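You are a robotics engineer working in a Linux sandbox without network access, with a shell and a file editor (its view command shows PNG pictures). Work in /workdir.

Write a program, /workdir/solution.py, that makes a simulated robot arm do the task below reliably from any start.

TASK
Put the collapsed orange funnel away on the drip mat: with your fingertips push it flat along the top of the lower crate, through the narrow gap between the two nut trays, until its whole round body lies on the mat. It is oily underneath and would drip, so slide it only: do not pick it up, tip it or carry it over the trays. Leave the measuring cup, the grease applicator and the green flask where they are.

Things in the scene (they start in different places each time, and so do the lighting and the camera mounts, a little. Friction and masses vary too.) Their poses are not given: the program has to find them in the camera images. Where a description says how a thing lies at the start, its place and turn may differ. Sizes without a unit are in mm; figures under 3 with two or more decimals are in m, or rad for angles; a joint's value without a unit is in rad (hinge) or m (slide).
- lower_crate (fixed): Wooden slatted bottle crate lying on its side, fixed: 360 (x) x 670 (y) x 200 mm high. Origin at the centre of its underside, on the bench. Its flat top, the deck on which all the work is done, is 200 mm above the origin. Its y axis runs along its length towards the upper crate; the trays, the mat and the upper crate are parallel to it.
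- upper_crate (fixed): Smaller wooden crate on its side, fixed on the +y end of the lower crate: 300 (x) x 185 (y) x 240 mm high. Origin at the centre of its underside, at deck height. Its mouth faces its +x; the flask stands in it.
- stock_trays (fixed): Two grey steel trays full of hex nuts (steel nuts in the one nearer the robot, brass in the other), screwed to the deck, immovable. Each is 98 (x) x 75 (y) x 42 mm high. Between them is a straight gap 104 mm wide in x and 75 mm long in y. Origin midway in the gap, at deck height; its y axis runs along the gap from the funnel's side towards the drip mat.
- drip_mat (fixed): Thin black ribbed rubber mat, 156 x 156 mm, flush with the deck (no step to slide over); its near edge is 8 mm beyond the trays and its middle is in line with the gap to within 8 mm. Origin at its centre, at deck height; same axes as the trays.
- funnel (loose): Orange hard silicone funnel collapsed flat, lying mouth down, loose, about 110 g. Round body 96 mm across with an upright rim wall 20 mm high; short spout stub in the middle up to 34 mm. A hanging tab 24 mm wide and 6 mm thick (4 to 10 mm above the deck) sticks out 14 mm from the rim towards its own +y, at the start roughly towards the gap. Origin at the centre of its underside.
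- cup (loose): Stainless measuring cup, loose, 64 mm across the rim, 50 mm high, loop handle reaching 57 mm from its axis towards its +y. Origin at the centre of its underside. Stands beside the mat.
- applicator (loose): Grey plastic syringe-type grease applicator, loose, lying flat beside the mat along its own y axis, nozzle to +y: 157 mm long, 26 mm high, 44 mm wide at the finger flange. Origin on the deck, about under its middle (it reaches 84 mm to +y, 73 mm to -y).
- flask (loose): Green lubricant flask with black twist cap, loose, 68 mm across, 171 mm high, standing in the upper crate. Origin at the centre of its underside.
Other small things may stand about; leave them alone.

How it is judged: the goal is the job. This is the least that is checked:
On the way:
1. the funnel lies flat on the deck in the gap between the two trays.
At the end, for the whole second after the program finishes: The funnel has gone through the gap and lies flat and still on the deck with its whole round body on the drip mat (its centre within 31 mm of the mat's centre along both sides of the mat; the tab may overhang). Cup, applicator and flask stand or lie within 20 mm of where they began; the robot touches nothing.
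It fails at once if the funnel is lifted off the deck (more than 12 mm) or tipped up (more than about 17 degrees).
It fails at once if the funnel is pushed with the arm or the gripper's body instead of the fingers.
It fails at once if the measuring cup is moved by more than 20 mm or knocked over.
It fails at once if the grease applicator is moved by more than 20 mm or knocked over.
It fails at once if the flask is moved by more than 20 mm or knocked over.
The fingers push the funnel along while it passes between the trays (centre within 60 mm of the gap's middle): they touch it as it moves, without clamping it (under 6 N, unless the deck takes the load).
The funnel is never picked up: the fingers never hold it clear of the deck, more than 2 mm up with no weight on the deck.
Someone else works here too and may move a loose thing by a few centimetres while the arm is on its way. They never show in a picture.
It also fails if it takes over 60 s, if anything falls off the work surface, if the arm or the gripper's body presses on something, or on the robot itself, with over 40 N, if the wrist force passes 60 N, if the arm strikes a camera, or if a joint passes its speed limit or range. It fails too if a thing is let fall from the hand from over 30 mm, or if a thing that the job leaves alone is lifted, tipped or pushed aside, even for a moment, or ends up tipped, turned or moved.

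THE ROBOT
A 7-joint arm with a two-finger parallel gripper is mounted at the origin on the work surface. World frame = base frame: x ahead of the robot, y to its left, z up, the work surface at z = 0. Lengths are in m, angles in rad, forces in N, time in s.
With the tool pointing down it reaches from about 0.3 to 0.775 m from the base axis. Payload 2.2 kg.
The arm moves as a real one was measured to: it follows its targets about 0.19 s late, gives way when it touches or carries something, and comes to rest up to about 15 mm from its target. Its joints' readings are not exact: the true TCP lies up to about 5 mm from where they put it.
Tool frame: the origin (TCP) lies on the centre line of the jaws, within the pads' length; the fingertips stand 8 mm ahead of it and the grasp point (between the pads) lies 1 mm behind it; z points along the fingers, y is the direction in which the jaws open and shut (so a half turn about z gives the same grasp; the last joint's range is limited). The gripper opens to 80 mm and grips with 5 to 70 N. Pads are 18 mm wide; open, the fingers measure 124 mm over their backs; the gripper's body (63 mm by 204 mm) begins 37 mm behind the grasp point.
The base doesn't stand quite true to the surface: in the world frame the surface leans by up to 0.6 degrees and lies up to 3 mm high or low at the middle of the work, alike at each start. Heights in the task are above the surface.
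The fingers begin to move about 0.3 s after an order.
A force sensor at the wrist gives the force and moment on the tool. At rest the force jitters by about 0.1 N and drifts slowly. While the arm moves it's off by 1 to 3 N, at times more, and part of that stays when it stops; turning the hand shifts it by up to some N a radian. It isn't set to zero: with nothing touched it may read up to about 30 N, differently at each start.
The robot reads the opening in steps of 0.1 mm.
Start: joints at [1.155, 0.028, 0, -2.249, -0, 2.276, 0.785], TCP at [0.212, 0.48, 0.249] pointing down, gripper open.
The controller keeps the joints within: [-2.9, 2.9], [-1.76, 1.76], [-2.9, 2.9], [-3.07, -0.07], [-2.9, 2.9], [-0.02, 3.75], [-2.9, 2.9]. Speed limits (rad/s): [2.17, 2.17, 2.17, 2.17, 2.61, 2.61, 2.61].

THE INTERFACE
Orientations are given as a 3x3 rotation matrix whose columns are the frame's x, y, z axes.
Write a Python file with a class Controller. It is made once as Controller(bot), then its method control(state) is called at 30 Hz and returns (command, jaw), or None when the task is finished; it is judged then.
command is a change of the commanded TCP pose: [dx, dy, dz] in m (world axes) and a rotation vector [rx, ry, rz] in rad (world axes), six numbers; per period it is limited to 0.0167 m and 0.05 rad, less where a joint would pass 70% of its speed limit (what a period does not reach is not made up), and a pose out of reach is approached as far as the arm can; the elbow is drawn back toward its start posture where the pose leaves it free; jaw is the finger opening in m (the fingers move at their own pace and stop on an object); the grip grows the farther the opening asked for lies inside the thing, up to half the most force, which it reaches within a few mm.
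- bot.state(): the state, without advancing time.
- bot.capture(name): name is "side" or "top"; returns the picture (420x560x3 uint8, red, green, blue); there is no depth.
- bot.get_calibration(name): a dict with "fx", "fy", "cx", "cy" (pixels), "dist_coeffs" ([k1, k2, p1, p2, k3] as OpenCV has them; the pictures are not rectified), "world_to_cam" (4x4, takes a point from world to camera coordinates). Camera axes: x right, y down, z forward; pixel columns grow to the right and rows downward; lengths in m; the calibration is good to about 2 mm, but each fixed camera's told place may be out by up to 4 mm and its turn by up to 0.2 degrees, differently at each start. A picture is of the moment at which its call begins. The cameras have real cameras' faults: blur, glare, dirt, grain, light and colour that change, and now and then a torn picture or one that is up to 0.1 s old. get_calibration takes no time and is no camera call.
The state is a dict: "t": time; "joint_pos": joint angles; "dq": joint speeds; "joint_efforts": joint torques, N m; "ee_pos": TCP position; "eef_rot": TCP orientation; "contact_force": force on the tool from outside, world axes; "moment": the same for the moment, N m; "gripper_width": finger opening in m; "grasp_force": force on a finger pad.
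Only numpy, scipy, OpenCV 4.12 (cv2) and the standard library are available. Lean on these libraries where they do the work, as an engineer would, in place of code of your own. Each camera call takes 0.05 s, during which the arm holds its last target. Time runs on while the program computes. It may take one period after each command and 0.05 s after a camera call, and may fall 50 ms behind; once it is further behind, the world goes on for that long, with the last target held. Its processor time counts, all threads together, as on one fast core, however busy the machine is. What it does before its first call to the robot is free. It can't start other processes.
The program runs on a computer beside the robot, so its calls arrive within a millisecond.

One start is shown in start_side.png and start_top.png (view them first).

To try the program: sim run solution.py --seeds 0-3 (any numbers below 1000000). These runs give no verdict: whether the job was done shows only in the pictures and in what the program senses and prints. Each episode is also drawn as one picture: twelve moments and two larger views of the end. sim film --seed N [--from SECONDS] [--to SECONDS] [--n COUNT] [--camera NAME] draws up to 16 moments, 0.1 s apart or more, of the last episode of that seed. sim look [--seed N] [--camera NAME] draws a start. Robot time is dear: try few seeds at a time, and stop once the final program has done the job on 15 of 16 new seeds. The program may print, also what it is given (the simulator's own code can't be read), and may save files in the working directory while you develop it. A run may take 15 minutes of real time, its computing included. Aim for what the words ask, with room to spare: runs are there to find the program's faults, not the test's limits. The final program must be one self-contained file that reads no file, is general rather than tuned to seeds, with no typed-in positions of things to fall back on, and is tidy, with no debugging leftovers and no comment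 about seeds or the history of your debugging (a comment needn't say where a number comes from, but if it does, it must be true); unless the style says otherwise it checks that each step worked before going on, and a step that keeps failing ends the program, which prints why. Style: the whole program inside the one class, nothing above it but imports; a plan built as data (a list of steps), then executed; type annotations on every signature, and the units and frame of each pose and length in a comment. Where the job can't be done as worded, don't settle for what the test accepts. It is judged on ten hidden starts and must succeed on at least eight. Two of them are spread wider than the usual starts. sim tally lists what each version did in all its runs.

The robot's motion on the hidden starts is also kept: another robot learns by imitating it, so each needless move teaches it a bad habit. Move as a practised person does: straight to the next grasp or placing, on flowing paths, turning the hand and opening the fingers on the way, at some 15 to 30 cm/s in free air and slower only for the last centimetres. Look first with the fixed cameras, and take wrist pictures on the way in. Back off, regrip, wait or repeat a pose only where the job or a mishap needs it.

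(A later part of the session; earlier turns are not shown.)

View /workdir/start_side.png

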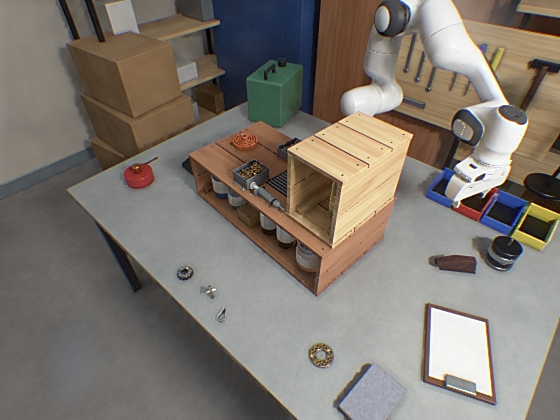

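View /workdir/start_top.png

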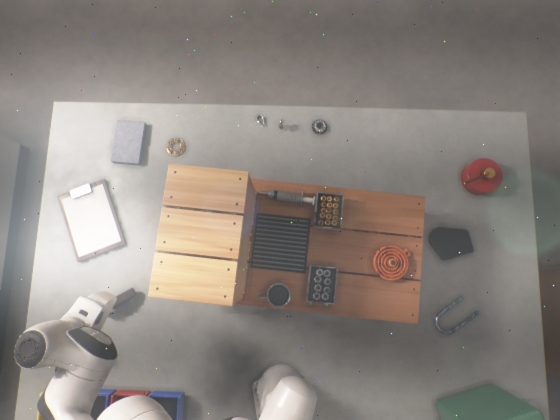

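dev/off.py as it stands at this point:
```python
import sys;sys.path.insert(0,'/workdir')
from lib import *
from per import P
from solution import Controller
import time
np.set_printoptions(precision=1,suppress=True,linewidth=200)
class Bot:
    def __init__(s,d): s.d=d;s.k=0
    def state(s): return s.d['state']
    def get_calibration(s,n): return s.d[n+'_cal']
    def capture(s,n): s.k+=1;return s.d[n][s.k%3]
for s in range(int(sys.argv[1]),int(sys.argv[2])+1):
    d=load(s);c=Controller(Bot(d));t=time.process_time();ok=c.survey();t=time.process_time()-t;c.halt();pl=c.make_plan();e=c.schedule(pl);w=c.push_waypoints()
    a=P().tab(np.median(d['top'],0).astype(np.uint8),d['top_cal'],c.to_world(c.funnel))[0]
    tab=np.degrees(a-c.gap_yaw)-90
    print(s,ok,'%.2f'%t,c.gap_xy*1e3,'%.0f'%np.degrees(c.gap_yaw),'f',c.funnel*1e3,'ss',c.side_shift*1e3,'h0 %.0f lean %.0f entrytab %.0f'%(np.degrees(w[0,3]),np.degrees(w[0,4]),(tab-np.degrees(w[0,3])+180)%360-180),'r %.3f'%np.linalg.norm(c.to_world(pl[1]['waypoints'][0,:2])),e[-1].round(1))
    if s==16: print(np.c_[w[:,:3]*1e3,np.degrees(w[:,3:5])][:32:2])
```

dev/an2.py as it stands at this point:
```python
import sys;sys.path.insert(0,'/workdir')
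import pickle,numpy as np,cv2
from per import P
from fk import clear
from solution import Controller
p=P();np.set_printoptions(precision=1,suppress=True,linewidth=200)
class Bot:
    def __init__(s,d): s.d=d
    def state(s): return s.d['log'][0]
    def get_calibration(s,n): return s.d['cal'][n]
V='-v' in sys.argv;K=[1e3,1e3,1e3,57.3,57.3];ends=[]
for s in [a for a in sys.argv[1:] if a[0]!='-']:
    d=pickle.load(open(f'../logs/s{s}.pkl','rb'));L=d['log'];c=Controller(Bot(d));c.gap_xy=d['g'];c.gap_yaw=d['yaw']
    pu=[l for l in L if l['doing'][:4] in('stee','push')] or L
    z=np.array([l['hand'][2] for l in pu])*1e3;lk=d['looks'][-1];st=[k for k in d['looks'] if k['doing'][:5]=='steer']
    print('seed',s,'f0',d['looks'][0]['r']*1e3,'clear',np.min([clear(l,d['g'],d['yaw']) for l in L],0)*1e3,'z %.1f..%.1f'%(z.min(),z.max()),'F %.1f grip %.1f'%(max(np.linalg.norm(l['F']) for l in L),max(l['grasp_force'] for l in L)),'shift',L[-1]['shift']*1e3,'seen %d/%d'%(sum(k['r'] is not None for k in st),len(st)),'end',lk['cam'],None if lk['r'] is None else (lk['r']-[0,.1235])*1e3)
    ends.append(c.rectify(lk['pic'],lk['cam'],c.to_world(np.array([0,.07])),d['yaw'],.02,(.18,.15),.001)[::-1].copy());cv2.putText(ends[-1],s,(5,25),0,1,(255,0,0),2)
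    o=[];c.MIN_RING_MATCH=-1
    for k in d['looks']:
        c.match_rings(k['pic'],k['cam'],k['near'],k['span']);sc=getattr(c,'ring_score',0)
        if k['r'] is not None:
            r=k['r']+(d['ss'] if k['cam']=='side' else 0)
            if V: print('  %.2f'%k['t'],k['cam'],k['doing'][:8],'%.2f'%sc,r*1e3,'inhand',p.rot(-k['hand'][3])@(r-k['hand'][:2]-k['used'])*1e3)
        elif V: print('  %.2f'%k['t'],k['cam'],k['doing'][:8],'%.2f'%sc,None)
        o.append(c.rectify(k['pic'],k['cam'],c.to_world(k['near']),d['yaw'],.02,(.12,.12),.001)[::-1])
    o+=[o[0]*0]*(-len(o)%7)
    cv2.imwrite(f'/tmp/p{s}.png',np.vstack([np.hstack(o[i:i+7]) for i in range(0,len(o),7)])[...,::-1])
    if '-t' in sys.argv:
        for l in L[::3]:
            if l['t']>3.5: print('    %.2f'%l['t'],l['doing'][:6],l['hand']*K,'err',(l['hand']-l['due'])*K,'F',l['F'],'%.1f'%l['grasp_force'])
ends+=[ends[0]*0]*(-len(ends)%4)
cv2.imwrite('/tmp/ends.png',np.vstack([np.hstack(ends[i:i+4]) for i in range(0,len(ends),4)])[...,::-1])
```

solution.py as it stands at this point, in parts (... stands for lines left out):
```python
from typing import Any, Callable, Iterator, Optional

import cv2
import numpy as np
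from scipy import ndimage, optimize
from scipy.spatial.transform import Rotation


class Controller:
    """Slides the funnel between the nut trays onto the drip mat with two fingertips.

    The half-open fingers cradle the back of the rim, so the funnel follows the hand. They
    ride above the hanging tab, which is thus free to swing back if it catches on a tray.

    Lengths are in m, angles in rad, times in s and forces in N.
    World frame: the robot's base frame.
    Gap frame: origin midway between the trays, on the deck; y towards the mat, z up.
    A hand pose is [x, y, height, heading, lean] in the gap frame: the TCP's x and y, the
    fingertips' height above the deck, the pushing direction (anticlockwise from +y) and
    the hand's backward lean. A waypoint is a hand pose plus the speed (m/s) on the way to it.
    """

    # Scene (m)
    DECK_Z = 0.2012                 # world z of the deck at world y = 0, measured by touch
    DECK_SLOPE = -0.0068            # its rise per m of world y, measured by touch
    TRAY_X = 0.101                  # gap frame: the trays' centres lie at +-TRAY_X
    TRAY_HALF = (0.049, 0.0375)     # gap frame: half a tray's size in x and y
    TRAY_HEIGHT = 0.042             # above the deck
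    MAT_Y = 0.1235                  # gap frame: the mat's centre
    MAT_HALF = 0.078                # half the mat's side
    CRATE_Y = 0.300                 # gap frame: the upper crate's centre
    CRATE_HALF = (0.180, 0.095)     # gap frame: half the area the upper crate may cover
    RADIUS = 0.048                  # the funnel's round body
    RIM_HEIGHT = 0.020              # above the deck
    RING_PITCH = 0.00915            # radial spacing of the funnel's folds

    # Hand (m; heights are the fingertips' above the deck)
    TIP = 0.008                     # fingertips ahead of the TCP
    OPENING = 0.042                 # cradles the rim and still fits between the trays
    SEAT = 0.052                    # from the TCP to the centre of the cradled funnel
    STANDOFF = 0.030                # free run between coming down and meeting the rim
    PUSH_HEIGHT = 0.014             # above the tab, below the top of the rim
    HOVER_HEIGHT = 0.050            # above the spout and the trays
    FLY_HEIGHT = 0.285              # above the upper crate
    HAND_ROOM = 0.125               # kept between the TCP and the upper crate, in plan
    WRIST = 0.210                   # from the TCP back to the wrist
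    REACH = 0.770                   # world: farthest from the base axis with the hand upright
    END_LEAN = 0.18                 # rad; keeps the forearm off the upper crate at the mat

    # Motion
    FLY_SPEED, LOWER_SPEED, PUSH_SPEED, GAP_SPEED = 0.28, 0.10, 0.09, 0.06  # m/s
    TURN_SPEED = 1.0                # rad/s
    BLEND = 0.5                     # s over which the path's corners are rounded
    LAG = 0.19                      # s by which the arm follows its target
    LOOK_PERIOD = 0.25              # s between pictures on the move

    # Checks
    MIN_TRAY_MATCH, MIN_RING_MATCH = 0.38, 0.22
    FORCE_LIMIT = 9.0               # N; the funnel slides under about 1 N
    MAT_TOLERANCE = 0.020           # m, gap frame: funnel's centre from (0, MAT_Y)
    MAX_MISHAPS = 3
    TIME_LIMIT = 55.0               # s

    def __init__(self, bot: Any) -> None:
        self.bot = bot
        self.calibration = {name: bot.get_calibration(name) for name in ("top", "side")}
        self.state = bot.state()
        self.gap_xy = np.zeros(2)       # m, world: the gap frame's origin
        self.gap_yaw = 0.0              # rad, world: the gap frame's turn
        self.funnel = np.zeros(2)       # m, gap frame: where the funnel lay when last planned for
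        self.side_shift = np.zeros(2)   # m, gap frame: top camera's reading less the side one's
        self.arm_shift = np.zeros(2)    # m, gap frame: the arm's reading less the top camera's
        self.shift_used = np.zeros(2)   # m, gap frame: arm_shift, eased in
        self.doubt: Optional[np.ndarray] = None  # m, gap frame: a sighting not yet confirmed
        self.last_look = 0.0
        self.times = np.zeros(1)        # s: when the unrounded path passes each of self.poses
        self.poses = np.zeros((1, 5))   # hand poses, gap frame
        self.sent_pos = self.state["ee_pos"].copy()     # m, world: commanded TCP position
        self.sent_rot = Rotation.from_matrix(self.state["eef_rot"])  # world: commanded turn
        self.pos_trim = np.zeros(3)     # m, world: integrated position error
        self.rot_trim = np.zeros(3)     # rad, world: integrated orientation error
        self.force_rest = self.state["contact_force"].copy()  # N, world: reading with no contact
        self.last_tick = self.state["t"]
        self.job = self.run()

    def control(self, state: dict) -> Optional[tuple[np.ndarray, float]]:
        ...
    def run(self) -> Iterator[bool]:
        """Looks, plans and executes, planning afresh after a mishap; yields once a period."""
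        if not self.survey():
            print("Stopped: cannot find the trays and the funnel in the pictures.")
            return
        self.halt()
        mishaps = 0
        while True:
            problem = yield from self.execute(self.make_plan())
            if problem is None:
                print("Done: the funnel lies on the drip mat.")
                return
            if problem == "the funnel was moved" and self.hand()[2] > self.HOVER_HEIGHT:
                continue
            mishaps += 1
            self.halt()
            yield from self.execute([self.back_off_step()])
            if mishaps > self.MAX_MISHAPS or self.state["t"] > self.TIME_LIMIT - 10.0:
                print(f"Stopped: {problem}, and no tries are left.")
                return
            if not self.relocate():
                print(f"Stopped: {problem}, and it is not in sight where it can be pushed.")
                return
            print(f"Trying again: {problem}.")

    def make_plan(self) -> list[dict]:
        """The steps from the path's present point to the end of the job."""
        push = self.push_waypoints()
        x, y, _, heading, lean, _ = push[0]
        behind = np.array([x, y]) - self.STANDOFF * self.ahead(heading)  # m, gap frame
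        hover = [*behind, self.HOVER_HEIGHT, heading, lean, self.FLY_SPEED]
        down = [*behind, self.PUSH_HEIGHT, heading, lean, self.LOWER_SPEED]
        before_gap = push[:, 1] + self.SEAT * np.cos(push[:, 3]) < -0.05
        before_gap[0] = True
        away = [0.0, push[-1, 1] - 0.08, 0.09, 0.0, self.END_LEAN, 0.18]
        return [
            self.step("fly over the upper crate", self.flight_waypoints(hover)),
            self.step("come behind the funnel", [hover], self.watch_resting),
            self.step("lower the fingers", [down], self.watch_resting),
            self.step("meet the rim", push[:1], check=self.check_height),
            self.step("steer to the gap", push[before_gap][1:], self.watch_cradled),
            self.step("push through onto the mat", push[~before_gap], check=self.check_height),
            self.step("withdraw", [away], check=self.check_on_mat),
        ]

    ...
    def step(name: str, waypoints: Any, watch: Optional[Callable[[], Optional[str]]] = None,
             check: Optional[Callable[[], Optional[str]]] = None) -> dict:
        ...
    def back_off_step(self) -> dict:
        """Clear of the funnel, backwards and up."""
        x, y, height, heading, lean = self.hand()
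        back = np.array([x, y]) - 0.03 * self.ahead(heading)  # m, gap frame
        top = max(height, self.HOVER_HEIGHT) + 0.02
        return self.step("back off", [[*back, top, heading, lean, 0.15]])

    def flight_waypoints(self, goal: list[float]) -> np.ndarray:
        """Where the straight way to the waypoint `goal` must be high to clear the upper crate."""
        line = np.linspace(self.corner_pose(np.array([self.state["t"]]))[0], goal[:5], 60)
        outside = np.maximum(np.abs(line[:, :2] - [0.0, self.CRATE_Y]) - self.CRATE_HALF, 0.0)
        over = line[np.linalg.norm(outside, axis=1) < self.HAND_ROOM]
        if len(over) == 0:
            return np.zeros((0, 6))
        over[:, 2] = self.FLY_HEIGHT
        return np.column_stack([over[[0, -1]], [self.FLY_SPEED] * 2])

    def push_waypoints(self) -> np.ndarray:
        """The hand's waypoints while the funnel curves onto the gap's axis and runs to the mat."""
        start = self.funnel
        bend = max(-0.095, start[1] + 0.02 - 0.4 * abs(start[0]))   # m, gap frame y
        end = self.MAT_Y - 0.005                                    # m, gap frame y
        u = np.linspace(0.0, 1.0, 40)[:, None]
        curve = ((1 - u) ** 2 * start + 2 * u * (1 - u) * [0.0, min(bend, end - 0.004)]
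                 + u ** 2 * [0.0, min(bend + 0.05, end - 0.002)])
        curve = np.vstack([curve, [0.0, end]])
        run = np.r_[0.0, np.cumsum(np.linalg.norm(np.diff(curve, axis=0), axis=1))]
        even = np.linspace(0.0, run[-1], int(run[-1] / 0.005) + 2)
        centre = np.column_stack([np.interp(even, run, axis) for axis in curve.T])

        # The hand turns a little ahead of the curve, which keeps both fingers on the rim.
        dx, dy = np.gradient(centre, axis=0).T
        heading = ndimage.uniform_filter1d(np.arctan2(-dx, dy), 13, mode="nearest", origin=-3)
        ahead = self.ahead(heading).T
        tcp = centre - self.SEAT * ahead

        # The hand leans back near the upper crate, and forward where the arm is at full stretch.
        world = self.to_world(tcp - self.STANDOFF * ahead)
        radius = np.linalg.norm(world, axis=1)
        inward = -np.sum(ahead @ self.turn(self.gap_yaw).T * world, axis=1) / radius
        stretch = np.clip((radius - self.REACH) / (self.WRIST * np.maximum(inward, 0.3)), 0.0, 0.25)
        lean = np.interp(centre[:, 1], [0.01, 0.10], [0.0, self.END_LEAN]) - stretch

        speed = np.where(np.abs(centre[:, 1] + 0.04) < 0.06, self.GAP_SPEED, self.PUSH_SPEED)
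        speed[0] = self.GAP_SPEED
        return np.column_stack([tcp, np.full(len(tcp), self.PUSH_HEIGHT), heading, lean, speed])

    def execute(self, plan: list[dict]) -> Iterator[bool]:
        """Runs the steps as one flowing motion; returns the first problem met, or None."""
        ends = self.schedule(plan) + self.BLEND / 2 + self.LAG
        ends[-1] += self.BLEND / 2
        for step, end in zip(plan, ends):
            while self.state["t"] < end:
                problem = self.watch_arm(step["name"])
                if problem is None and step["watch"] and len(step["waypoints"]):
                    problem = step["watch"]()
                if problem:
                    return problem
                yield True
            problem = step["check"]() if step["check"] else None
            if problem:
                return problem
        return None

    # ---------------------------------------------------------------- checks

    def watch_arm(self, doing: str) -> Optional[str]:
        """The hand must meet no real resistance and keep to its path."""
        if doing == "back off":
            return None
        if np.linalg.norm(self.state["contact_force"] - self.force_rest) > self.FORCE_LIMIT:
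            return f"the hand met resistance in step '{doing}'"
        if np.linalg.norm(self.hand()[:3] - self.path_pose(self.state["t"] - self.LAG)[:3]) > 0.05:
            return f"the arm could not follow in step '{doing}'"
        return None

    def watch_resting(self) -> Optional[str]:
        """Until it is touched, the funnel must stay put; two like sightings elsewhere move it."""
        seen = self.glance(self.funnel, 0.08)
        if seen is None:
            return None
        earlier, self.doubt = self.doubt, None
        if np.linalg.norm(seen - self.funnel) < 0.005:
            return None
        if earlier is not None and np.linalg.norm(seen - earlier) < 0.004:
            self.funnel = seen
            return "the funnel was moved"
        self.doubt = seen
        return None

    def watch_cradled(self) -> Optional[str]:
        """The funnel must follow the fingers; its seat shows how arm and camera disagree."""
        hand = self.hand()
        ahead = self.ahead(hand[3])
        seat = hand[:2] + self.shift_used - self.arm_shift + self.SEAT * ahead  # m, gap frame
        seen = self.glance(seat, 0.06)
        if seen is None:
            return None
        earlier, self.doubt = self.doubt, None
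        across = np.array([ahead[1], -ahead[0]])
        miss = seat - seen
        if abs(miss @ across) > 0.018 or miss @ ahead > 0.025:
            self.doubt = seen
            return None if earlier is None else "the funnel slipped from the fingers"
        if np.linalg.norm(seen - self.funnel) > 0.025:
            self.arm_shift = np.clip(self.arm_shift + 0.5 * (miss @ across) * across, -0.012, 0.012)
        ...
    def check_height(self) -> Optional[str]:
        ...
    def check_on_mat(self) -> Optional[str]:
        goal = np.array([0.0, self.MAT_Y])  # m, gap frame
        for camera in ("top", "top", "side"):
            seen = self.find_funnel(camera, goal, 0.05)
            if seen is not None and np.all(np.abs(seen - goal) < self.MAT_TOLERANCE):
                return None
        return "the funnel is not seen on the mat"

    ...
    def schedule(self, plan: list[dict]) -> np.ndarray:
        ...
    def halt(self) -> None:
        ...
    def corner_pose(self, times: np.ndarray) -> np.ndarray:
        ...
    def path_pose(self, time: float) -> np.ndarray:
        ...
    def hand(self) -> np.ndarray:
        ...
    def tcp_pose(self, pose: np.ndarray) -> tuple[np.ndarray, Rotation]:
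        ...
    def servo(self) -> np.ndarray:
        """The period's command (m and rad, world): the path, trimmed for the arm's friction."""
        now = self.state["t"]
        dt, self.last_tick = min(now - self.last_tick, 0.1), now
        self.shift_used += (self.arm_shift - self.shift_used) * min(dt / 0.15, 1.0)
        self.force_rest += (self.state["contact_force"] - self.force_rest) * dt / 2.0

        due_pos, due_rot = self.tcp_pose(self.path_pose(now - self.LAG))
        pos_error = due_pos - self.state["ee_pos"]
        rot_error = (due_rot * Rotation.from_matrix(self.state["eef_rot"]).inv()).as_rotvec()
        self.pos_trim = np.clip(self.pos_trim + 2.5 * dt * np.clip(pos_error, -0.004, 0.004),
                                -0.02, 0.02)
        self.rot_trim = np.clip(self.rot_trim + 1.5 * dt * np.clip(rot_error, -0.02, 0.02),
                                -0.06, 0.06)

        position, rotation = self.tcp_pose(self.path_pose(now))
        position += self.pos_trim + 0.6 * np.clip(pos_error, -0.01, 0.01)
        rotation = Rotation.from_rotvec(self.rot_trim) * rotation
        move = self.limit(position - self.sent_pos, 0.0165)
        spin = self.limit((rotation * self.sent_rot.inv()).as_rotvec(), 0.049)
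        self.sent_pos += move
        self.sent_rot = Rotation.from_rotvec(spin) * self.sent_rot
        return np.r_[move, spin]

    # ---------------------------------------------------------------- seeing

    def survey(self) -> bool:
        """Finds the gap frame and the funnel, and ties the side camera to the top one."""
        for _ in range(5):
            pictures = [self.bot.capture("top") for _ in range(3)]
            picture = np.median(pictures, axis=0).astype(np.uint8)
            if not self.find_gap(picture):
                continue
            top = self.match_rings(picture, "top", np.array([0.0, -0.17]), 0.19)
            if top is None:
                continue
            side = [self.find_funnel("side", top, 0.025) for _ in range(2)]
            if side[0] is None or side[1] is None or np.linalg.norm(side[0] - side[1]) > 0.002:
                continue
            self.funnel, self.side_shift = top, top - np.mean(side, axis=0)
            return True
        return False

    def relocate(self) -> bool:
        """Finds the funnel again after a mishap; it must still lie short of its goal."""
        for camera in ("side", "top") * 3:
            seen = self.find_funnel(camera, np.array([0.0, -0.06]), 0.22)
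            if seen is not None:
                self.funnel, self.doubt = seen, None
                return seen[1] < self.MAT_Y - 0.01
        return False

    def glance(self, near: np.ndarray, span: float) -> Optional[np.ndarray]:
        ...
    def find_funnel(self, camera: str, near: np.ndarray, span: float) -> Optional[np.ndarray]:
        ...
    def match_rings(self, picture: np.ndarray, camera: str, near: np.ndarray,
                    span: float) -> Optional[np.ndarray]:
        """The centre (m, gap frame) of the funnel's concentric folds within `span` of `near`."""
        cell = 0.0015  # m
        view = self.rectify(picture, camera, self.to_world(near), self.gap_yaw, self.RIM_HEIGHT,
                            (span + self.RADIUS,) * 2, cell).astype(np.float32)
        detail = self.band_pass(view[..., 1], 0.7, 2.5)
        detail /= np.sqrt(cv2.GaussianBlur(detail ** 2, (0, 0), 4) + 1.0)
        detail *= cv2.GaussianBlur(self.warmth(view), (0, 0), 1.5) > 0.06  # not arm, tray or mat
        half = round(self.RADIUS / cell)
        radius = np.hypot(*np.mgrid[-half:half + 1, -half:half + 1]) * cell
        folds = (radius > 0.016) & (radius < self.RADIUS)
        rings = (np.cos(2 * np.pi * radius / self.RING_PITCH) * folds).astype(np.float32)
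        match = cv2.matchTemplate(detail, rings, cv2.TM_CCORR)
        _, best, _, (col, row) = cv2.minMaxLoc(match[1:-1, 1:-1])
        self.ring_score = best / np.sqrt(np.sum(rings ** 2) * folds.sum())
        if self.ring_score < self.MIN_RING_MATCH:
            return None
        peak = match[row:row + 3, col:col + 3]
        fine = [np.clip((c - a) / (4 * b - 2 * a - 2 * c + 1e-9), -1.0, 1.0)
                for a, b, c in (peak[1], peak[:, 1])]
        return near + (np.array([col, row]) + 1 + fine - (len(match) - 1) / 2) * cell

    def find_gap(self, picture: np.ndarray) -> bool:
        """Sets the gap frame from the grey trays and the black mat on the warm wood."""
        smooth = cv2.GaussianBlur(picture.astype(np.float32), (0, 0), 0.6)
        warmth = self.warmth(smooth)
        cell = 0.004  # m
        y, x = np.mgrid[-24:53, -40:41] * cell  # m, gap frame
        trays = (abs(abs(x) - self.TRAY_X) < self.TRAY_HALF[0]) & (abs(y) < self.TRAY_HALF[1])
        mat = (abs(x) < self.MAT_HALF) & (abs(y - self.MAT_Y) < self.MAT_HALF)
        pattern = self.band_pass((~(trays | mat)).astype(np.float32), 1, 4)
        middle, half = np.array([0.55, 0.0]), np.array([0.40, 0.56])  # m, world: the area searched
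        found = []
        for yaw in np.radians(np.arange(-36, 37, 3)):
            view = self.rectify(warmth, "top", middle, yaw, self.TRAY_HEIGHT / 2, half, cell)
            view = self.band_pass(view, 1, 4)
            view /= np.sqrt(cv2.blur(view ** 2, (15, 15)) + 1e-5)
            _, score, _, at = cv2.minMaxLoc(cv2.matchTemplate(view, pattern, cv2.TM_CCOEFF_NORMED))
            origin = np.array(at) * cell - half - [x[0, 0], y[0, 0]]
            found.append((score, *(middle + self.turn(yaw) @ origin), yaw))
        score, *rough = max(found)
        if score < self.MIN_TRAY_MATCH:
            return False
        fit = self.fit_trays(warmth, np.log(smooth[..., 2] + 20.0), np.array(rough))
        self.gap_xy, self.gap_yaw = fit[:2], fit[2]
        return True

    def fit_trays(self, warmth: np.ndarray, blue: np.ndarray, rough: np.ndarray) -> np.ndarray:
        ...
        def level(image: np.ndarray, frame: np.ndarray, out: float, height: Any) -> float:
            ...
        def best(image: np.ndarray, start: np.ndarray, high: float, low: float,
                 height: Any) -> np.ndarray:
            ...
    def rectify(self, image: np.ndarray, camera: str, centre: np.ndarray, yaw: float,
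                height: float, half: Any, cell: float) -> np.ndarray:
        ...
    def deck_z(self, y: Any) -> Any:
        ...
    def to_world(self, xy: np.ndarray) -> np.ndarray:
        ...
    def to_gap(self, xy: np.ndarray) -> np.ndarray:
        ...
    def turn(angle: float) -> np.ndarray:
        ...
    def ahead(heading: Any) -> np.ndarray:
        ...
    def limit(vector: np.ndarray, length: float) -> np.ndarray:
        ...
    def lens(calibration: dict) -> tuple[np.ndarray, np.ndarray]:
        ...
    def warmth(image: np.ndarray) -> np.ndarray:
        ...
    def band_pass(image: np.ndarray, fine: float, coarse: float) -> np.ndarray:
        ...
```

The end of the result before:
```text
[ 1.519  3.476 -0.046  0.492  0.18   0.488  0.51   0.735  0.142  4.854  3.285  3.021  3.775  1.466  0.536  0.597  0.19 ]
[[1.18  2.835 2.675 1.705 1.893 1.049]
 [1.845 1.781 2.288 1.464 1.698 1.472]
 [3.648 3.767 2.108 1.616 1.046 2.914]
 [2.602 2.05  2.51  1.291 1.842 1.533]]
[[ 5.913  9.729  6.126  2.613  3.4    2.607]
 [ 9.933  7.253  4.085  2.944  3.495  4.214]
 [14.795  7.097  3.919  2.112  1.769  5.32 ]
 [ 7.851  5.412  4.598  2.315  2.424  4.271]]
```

```bash
cd /workdir; python3 - <<'E'
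s=open('solution.py').read()
def rep(a,b):
    global s
    assert s.count(a)==1,a
    s=s.replace(a,b)
def between(a,b,new):
    global s
    i=s.index(a);j=s.index(b,i);s=s[:i]+new+s[j:]
rep("from typing import","from itertools import product\nfrom typing import")
rep('''    The half-open fingers cradle the back of the rim, so the funnel follows the hand. They
    ride above the hanging tab, which is thus free to swing back if it catches on a tray.
''','''    The half-open fingers cradle the back of the rim, so the funnel moves and turns with the
    hand. The push is curved so that the hanging tab either leads through the gap or meets a
    tray far enough back to swing aside; the fingertips ride above it to let it do so.
''')
rep('''    RING_PITCH''','''    TAB_CORNER = (0.0632, 0.19)     # the tab's corners: radius, and angle (rad) off its middle
    RING_PITCH''')
rep("HOVER_HEIGHT = 0.050 ","HOVER_HEIGHT = 0.060 ")
rep('''    FLY_HEIGHT''','''    CRUISE_HEIGHT = 0.150           # well above the loose things
    FLY_HEIGHT''')
rep('''    STANDOFF = 0.030 ''','''    LEAD = 0.027                    # how far ahead along the funnel's path the hand faces
    STANDOFF = 0.030 ''')
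rep("SEAT = 0.052 ","SEAT = 0.053 ")
rep('''    # Checks
''','''    # Arm: links as modified Denavit-Hartenberg (a in m, d in m, alpha in rad), and a model of
    # how far the joints' drag holds it back from its target, fitted to logged motions
    LINKS = ((0.0, 0.333, 0.0), (0.0, 0.0, -np.pi / 2), (0.0, 0.316, np.pi / 2),
             (0.0825, 0.0, np.pi / 2), (-0.0825, 0.384, -np.pi / 2), (0.0, 0.0, np.pi / 2),
             (0.088, 0.0, np.pi / 2))
    JOINT_STIFFNESS = np.diag([40.0, 30.0, 50.0, 25.0, 35.0, 25.0, 10.0])   # N m/rad
    TOOL_STIFFNESS = np.diag([150.0] * 3 + [3.5] * 3)                       # N/m and N m/rad
    FRICTION = np.array([0.1, 0.5, 0.2, 0.5, 0.5, 0.7, 0.15])               # N m
    DAMPING = np.array([4.5, 3.3, 3.0, 3.8, 1.5, 0.5, 0.6])                 # N m s/rad

    # Checks
''')
rep("MIN_TRAY_MATCH, MIN_RING_MATCH = 0.38, 0.22","MIN_TRAY_MATCH, MIN_RING_MATCH, MIN_TAB_MATCH = 0.38, 0.22, 4.0")
rep("FORCE_LIMIT = 9.0","FORCE_LIMIT = 8.0")
rep('''        self.side_shift = np''','''        self.tab: Optional[float] = None  # rad, gap frame: the tab's heading, if known
        self.side_shift = np''')
between('''            if problem == "the funnel was moved"''','''            mishaps += 1''','''            if problem == self.MOVED and self.hand()[2] > self.TRAY_HEIGHT:
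                if self.corner_pose(np.array([self.state["t"]]))[0, 2] < self.HOVER_HEIGHT:
                    self.halt()
                continue
''')
rep('''    MAX_MISHAPS''','''    MOVED = "the funnel was moved"
    MAX_MISHAPS''')
rep('''            self.funnel = seen
            return "the funnel was moved"
''','''            self.funnel = seen
            self.review_tab()
            return self.MOVED
''')
rep('''        away = [0.0, push[-1, 1] - 0.08, 0.09, 0.0, self.END_LEAN, 0.18]
''','''        away = [[0.0, push[-1, 1] - 0.025, self.PUSH_HEIGHT, 0.0, self.END_LEAN, self.LOWER_SPEED],
                [0.0, -0.07, 0.08, 0.0, self.END_LEAN, 0.2]]  # far enough back to uncover the mat
''')
rep('"withdraw", [away]','"withdraw", away')
rep("top = max(height, self.HOVER_HEIGHT) + 0.02","top = max(height, self.HOVER_HEIGHT) + 0.01")
between("    def flight_waypoints","    def execute",'''    def flight_waypoints(self, goal: list[float]) -> np.ndarray:
        """Waypoints that lift the straight way to `goal` over the upper crate or the deck."""
        line = np.linspace(self.corner_pose(np.array([self.state["t"]]))[0], goal[:5], 60)
        outside = np.maximum(np.abs(line[:, :2] - [0.0, self.CRATE_Y]) - self.CRATE_HALF, 0.0)
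        over = line[np.linalg.norm(outside, axis=1) < self.HAND_ROOM]
        if len(over):
            return np.array([[*pose[:2], self.FLY_HEIGHT, *pose[3:], self.FLY_SPEED]
                             for pose in over[[0, -1]]])
        if np.linalg.norm(line[-1, :2] - line[0, :2]) > 0.25:
            x, y, height, heading, lean = line[len(line) // 4]
            return np.array([[x, y, max(height, self.CRUISE_HEIGHT), heading, lean, self.FLY_SPEED]])
        return np.zeros((0, 6))

    def push_waypoints(self) -> np.ndarray:
        """The hand's waypoints for the best of a family of pushes from the funnel to the mat."""
        if self.funnel[1] > -0.05:  # between the trays the hand has room only on the gap's axis
            routes = [self.route(np.array([0.0, self.funnel[1]]), 0.0, 0.0, 0.0)]
        else:
            routes = [self.route(self.funnel, *shape) for shape in product(
                np.radians([-50, -35, -20, -10, 0, 10, 20, 35, 50]), (0.0, 0.02), (-0.2, 0.0, 0.2))]
        centre, heading, _ = min(routes, key=lambda route: self.route_cost(*route))
        ahead = self.ahead(heading).T
        tcp = centre - self.SEAT * ahead

        # The hand leans back near the upper crate, and forward where the arm is at full stretch.
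        world = self.to_world(tcp - self.STANDOFF * ahead)
        radius = np.linalg.norm(world, axis=1)
        inward = -np.sum(ahead @ self.turn(self.gap_yaw).T * world, axis=1) / radius
        stretch = np.clip((radius - self.REACH) / (self.WRIST * np.maximum(inward, 0.3)), 0.0, 0.25)
        lean = np.interp(centre[:, 1], [0.01, 0.10], [0.0, self.END_LEAN]) - stretch

        speed = np.where(np.abs(centre[:, 1] + 0.04) < 0.06, self.GAP_SPEED, self.PUSH_SPEED)
        speed[0] = self.GAP_SPEED
        return np.column_stack([tcp, np.full(len(tcp), self.PUSH_HEIGHT), heading, lean, speed])

    def route(self, start: np.ndarray, swing: float, early: float,
              skew: float) -> tuple[np.ndarray, np.ndarray, float]:
        """One way from `start` (m, gap frame) onto the gap's axis and along it to the mat.

        The funnel sets off `swing` (rad) off the direct way and joins the axis `early` (m)
        sooner than it must; the hand begins turned `skew` (rad) across the push. Returns the
        funnel's centres (m, gap frame, 5 mm apart), the hand's headings (rad) and a measure
        of the detour.
        """
        end = self.MAT_Y + 0.005  # m, gap frame y; the rounded turn-back stops short of it
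        bend = max(-0.09 - early, start[1] + 0.02 - 0.4 * abs(start[0]))
        corner = np.array([0.0, min(bend, end - 0.004)])
        join = np.array([0.0, min(bend + 0.04, end - 0.002)])
        first = start + 0.55 * self.turn(swing) @ (corner - start)
        u = np.linspace(0.0, 1.0, 40)[:, None]
        curve = ((1 - u) ** 3 * start + 3 * u * (1 - u) ** 2 * first
                 + 3 * u ** 2 * (1 - u) * corner + u ** 3 * join)
        curve = np.vstack([curve, [0.0, end]])
        run = np.r_[0.0, np.cumsum(np.linalg.norm(np.diff(curve, axis=0), axis=1))]
        even = np.linspace(0.0, run[-1], round(run[-1] / 0.005) + 2)
        centre = np.column_stack([np.interp(even, run, axis) for axis in curve.T])

        # Turning the hand ahead of the curve shares the load between the two fingers.
        dx, dy = np.gradient(centre, axis=0).T
        course = np.arctan2(-dx, dy) + skew * np.clip(2.0 - 2.0 * even / run[-2], 0.0, 1.0)
        weights = np.exp(-np.arange(20) * 0.005 / self.LEAD)
        heading = np.correlate(np.r_[course, np.zeros(19)], weights / weights.sum(), "valid")
        return centre, heading, abs(swing) + 1.5 * abs(skew) + 4.0 * early

    def route_cost(self, centre: np.ndarray, heading: np.ndarray, detour: float) -> float:
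        """Weighs a route's detour, its sharpest turn, its reach and what it may catch on."""
        sharpness = np.abs(np.diff(heading)).max() / 0.005  # rad/m
        reach = np.linalg.norm(
            self.to_world(centre[0] - (self.SEAT + self.STANDOFF) * self.ahead(heading[0])))
        cost = (0.3 * detour + 0.25 * max(sharpness - 12.0, 0.0)
                + 40.0 * max(reach - self.REACH - 0.01, 0.0)
                + 200.0 * max(self.RADIUS + 0.004 - self.tray_distance(centre).min(), 0.0))
        if self.tab is None:
            return cost

        # A tab that meets a tray well ahead of the funnel's centre jams instead of swinging back.
        radius, spread = self.TAB_CORNER
        for error in (-0.25, -0.12, 0.0, 0.12, 0.25):  # rad the funnel may turn while it seats
            tab = (self.tab + error + heading - heading[0] + np.pi) % (2 * np.pi) - np.pi
            touches = np.zeros(len(centre), dtype=bool)
            for side in (-spread, spread):
                touches |= self.tray_distance(centre + radius * self.ahead(tab + side).T) < 0.002
            if touches.any():
                first = touches.argmax()
                forward = np.pi / 2 + spread - abs(tab[first] - heading[first])
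                cost += 0.02 + 0.4 * np.clip((forward - 0.2) / 0.4, 0.0, 1.0)
        return cost

    def tray_distance(self, points: np.ndarray) -> np.ndarray:
        """How far (m) each point (m, gap frame) lies from the nearer tray."""
        outside = np.abs(np.abs(points) - [self.TRAY_X, 0.0]) - self.TRAY_HALF
        return np.linalg.norm(np.maximum(outside, 0.0), axis=1)

''')
rep('''        for camera in ("top", "top", "side"):
            seen = self.find_funnel(camera, goal, 0.05)''','''        for _ in range(3):
            seen = self.find_funnel("top", goal, 0.05)''')
rep('''        position += self.pos_trim + 0.6 * np.clip(pos_error, -0.01, 0.01)
        rotation = Rotation.from_rotvec(self.rot_trim) * rotation
''','''        last_pos, last_rot = self.tcp_pose(self.path_pose(now - 0.05))
        velocity = np.r_[position - last_pos, (rotation * last_rot.inv()).as_rotvec()] / 0.05
        drag = self.drag(velocity)
        position += drag[:3] + self.pos_trim + 0.6 * np.clip(pos_error, -0.01, 0.01)
        rotation = Rotation.from_rotvec(drag[3:] + self.rot_trim) * rotation
''')
rep("2.5 * dt * np.clip(pos_error, -0.004, 0.004)","2.5 * dt * np.clip(pos_error, -0.006, 0.006)")
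rep('''    # ---------------------------------------------------------------- seeing
''','''    def drag(self, velocity: np.ndarray) -> np.ndarray:
        """How far (m and rad, world) the TCP trails its target at `velocity` (m/s and rad/s)."""
        origin, axes, columns = np.zeros(3), np.eye(3), []
        for (a, d, alpha), angle in zip(self.LINKS, self.state["joint_pos"]):
            axes = axes @ Rotation.from_euler("XZ", [alpha, 0.0]).as_matrix()
            origin = origin + a * axes[:, 0] + d * axes[:, 2]
            axes = axes @ Rotation.from_euler("z", angle).as_matrix()
            columns.append([*np.cross(axes[:, 2], self.state["ee_pos"] - origin), *axes[:, 2]])
        jacobian = np.array(columns).T
        rates = np.linalg.pinv(jacobian, 0.02) @ velocity
        torque = self.FRICTION * np.tanh(rates / 0.02) + self.DAMPING * rates
        stiffness = self.JOINT_STIFFNESS + jacobian.T @ self.TOOL_STIFFNESS @ jacobian
        return jacobian @ np.linalg.solve(stiffness, torque)

    # ---------------------------------------------------------------- seeing
''')
rep('from_euler("XZ", [alpha, 0.0])','from_euler("x", alpha)')
rep('''top - np.mean(side, axis=0)
''','''top - np.mean(side, axis=0)
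            self.tab = self.match_tab(picture, "top", top)[0]
''')
rep('''                self.funnel, self.doubt = seen, None
                return seen[1] < self.MAT_Y - 0.01
        return False
''','''                self.funnel, self.tab, self.doubt = seen, None, None
                self.review_tab()
                return seen[1] < -0.05 or (seen[1] < self.MAT_Y and abs(seen[0]) < 0.02)
        return False

    def review_tab(self) -> None:
        """Takes the tab's heading afresh if a camera sees it clearly."""
        for camera, centre in (("side", self.funnel - self.side_shift), ("top", self.funnel)):
            heading, score = self.match_tab(self.bot.capture(camera), camera, centre)
            if score > self.MIN_TAB_MATCH:
                self.tab = heading
                break
        self.state = self.bot.state()
''')
rep('''        self.ring_score = best / np.sqrt(np.sum(rings ** 2) * folds.sum())
        if self.ring_score < self.MIN_RING_MATCH:
''','''        if best < self.MIN_RING_MATCH * np.sqrt(np.sum(rings ** 2) * folds.sum()):
''')
rep('''    def find_gap(''','''    def match_tab(self, picture: np.ndarray, camera: str,
                  centre: np.ndarray) -> tuple[float, float]:
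        """The tab's heading (rad, gap frame) about `centre` (m, gap frame), and a score up to 5."""
        view = self.rectify(picture, camera, self.to_world(centre), self.gap_yaw, 0.010,
                            (0.075, 0.075), 0.001).astype(np.float32)
        headings = np.radians(np.arange(-180, 180, 2))

        def patch(outward: list[int], across: list[int]) -> np.ndarray:
            """At each heading, the log of the mean colour on a grid (mm, tab's own axes)."""
            grid = np.array(list(product(outward, across))).T
            spots = (75 + self.ahead(headings).T[..., None] * grid[0]
                     + self.ahead(headings + np.pi / 2).T[..., None] * grid[1]).astype(np.float32)
            colours = cv2.remap(view, spots[:, 0], spots[:, 1], cv2.INTER_LINEAR)
            return np.log(colours.mean(axis=1) + 20.0)

        # The tab is redder and brighter than the deck on three sides, and has a dark hole.
        length, end, redness = [53, 55, 57, 59], [-8, -6, 6, 8], np.array([1.6, -0.6, 0.0])
        left, right = patch(length, [6, 8, 9]), patch(length, [-6, -8, -9])
        contrasts = np.array([(left - patch(length, [15, 17])) @ redness,
                              (right - patch(length, [-15, -17])) @ redness,
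                              (patch([59, 60], end) - patch([65, 67], end)) @ redness,
                              (np.minimum(left, right) - patch([53, 54, 55], [-1, 0, 1]))[:, 1]])
        scale = np.clip(0.6 * np.log(view[45:106, 45:106, 1] + 20.0).std(), 0.03, 0.1)
        votes = np.tanh(contrasts / scale)
        score = ndimage.gaussian_filter1d(votes.sum(axis=0) + votes.min(axis=0), 1, mode="wrap")
        return headings[score.argmax()], score.max()

    def find_gap(''')
open('solution.py','w').write(s)
E
cd dev; python3 - <<'E'
s=open('off.py').read()
s=s.replace("c.halt();pl","c.halt();t=time.process_time();pl").replace("e=c.schedule(pl)","t=time.process_time()-t;e=c.schedule(pl)")
s=s.replace("'ss',c.side_shift*1e3,","'tab %.0f/%.0f'%(np.degrees(c.tab),(tab+180)%360-180),np.array([(np.degrees(a),b) for a,b in [c.match_tab(im,'top',c.funnel) for im in d['top'][:2]]+[c.match_tab(d['side'][0],'side',c.funnel-c.side_shift)]]).ravel(),")
s=s[:s.index("    if s==16")]+'''
import cv2
c.gap_xy=np.array([.5,0]);c.gap_yaw=0;rows=[]
for f in [(0,-.125),(-.015,-.13),(.05,-.128),(-.08,-.128),(.1,-.17),(.0,-.2),(.07,-.2),(.11,-.11)]:
    c.funnel=np.array(f);row=[];txt=[]
    for tab in range(-110,111,10):
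        c.tab=np.radians(tab);w=c.push_waypoints();ce=w[:,:2]+c.SEAT*c.ahead(w[:,3]).T
        txt.append('%d:%.1f'%(tab-np.degrees(w[0,3]),c.route_cost(ce,w[:,3],0)))
        if tab%20==10 and -95<tab<95:
            im=np.full((240,190,3),255,np.uint8);X=lambda p:(np.array(p)*[600,-600]+[95,60]).astype(np.int32)
            for sg in(-1,1): cv2.rectangle(im,X((sg*.052,-.0375)),X((sg*.15,.0375)),(0,0,0))
            for k in range(0,len(w)-25,5):
                cv2.circle(im,X(ce[k]),29,(200,200,200));t=c.tab+w[k,3]-w[0,3];cv2.line(im,X(ce[k]+.063*c.ahead(t-.19)),X(ce[k]+.063*c.ahead(t+.19)),(0,0,255),2)
                n=c.ahead(w[k,3]+np.pi/2)*.025;cv2.line(im,X(w[k,:2]+n),X(w[k,:2]-n),(255,0,0))
            cv2.polylines(im,[X(ce)],False,(0,150,0));row.append(im)
    print(f,' '.join(txt));rows.append(np.hstack(row))
cv2.imwrite('/tmp/a.png',np.vstack(rows))
'''
open('off.py','w').write(s)
s=open('an2.py').read()
s=s.replace("c.match_rings(k['pic'],k['cam'],k['near'],k['span']);sc=getattr(c,'ring_score',0)","sc=0\n        if V and k['r'] is not None: a,sc=c.match_tab(k['pic'],k['cam'],k['r']);sc=sc//.5/2;k['doing']=k['doing'][:5]+' tab %.0f rel %.0f'%(np.degrees(a),np.degrees(a-k['hand'][3]))").replace("k['doing'][:8]","k['doing']")
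open('an2.py','w').write(s)
E
python3 off.py 0 17
```

View /tmp/a.png

```text
0 True 0.03 [489.9 -61. ] -8 f [ -13.8 -129.9] tab -64/-64 [-64.    4.5 -64.    4.5 -62.    4.8] h0 -30 lean 0 entrytab -34 r 0.478 9.0
1 True 0.04 [637.6 -94.5] 8 f [ -50.4 -197.9] tab 164/164 [ 164.     4.1  164.     4.3 -178.     2.6] h0 -25 lean 0 entrytab -171 r 0.701 10.4
2 True 0.02 [486.4 -50.6] -7 f [ 102.9 -171.1] tab -12/-13 [-12.    4.6 -12.    4.6 -12.    4.7] h0 91 lean 0 entrytab -104 r 0.694 10.8
3 True 0.02 [ 545.2 -113.1] 1 f [  27.3 -203.9] tab 104/105 [104.    4.6 104.    4.6 104.    3.9] h0 1 lean 0 entrytab 104 r 0.705 10.5
4 True 0.03 [ 549.6 -104.4] -7 f [   7.2 -195.8] tab -102/-103 [-102.     4.5 -102.     4.5  -98.     3.8] h0 4 lean 0 entrytab -106 r 0.650 10.0
5 True 0.02 [492.6  68.5] -4 f [  73.6 -208.2] tab -96/-96 [-96.    4.2 -96.    4.5 -94.    4.1] h0 32 lean 0 entrytab -128 r 0.631 10.4
6 True 0.02 [542.5  60. ] -2 f [  40.9 -195.2] tab -72/-74 [-74.    4.4 -72.    4.4 -72.    4.4] h0 32 lean 0 entrytab -106 r 0.653 9.9
7 True 0.02 [467.  -29.5] -5 f [  51.5 -128.1] tab 162/163 [162.    4.7 162.    4.7 174.    2.9] h0 48 lean 0 entrytab 115 r 0.607 9.8
8 True 0.02 [484.8   1.1] 5 f [ -43.4 -138.6] tab 96/97 [ 96.    4.7  96.    4.7 130.    2.2] h0 -37 lean 0 entrytab 134 r 0.460 9.5
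9 True 0.02 [ 446.4 -146.3] 5 f [ -69.7 -209.4] tab 98/101 [ 98.    4.5 100.    4.5 166.    3. ] h0 -30 lean 0 entrytab 131 r 0.565 10.6
10 True 0.02 [ 466.1 -153.5] -6 f [  34.5 -162.1] tab -102/-104 [-102.     4.5 -102.     4.6 -102.     4. ] h0 24 lean 0 entrytab -128 r 0.645 10.0
11 True 0.03 [422.2   3.8] -8 f [  94.2 -201.3] tab -68/-68 [-68.    2.6  32.    1.4 -68.    4.7] h0 40 lean 0 entrytab -108 r 0.600 10.7
12 True 0.03 [ 582.8 -105.6] -6 f [ -47.3 -204.2] tab 74/76 [74.   4.7 74.   4.7 74.   4.2] h0 -28 lean 0 entrytab 104 r 0.600 10.1
13 True 0.02 [628.9   4.2] -4 f [  74.2 -170.2] tab -6/-6 [-6.   4.7 -6.   4.8 -8.   4.7] h0 19 lean 0 entrytab -25 r 0.756 10.1
14 True 0.03 [516.8  14.7] 6 f [-105.6 -204.7] tab 92/94 [92.   4.6 92.   4.6 90.   2.8] h0 -42 lean 0 entrytab 136 r 0.470 10.7
15 True 0.02 [454.7 -59.3] -8 f [  23.4 -196.8] tab -148/-148 [-148.     4.7 -148.     4.7 -148.     4.5] h0 12 lean 0 entrytab -160 r 0.570 10.2
16 True 0.02 [630.3 -16.8] -3 f [ -79.8 -128. ] tab 36/37 [36.   4.7 36.   4.6 34.   4.3] h0 -72 lean 0 entrytab 108 r 0.493 9.0
17 True 0.04 [588.8 -61.9] -2 f [  32.  -146.1] tab 38/38 [38.   4.8 38.   4.8 36.   4.7] h0 27 lean 0 entrytab 12 r 0.709 9.6
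(0, -0.125) -110:0.1 -100:0.2 -100:0.2 -95:0.3 -85:0.7 -75:1.2 -37:0.8 -29:0.4 -19:0.0 -20:0.0 -10:0.0 0:0.0 10:0.0 20:0.0 19:0.0 29:0.4 37:0.8 75:1.2 85:0.7 95:0.3 100:0.2 100:0.2 110:0.1
(-0.015, -0.13) -104:0.1 -97:0.2 -94:0.3 -84:0.8 -40:0.8 -30:0.4 -23:0.0 -24:0.0 -14:0.0 -4:0.0 5:0.0 15:0.0 25:0.0 22:0.0 29:0.4 35:0.9 79:1.0 89:0.5 96:0.2 106:0.1 105:0.1 115:0.1 125:0.1
(0.05, -0.128) -156:0.0 -146:0.0 -136:0.1 -126:0.1 -116:0.1 -106:0.1 -100:0.2 -90:0.4 -80:1.0 -41:1.3 -37:0.8 -21:0.0 -25:0.0 -26:0.0 -16:0.0 -6:0.0 3:0.0 13:0.0 23:0.0 29:0.4 39:0.8 78:1.1 88:0.5
(-0.08, -0.128) -38:0.9 -28:0.5 -18:0.1 -24:0.0 -19:0.0 -9:0.0 0:0.0 10:0.0 20:0.0 30:0.4 40:0.8 45:1.4 81:0.9 91:0.4 101:0.2 111:0.2 105:0.1 110:0.1 120:0.1 130:0.1 140:0.0 150:0.0 160:0.0
(0.1, -0.17) -160:0.0 -150:0.0 -140:0.0 -130:0.1 -120:0.1 -110:0.1 -107:0.1 -104:0.1 -100:0.2 -101:0.1 -100:0.2 -32:0.4 -22:0.0 -24:0.0 -20:0.0 -10:0.0 0:0.0 9:0.0 19:0.0 22:0.0 25:0.0 20:0.0 19:0.0
(0.0, -0.2) -110:0.1 -105:0.1 -101:0.1 -103:0.1 -102:0.1 -92:0.4 -17:0.0 -22:0.0 -24:0.0 -20:0.0 -10:0.0 0:0.0 10:0.0 20:0.0 24:0.0 22:0.0 17:0.0 92:0.4 102:0.1 103:0.1 101:0.1 105:0.1 110:0.1
(0.07, -0.2) -142:0.0 -132:0.1 -122:0.1 -112:0.1 -107:0.1 -103:0.1 -104:0.1 -100:0.2 -99:0.2 -17:0.0 -24:0.0 -25:0.0 -22:0.0 -12:0.0 -2:0.0 7:0.0 17:0.0 22:0.0 25:0.0 25:0.0 23:0.0 102:0.1 102:0.1
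(0.11, -0.11) -188:0.1 -178:0.1 -168:0.1 -158:0.1 -148:0.1 -138:0.1 -128:0.1 -118:0.2 -108:0.2 -98:0.2 -108:0.3 -98:0.4 -88:0.7 -90:1.1 -48:1.7 -38:0.9 -28:0.5 -18:0.1 -8:0.1 1:0.1 11:0.1 21:0.1 22:0.1
```

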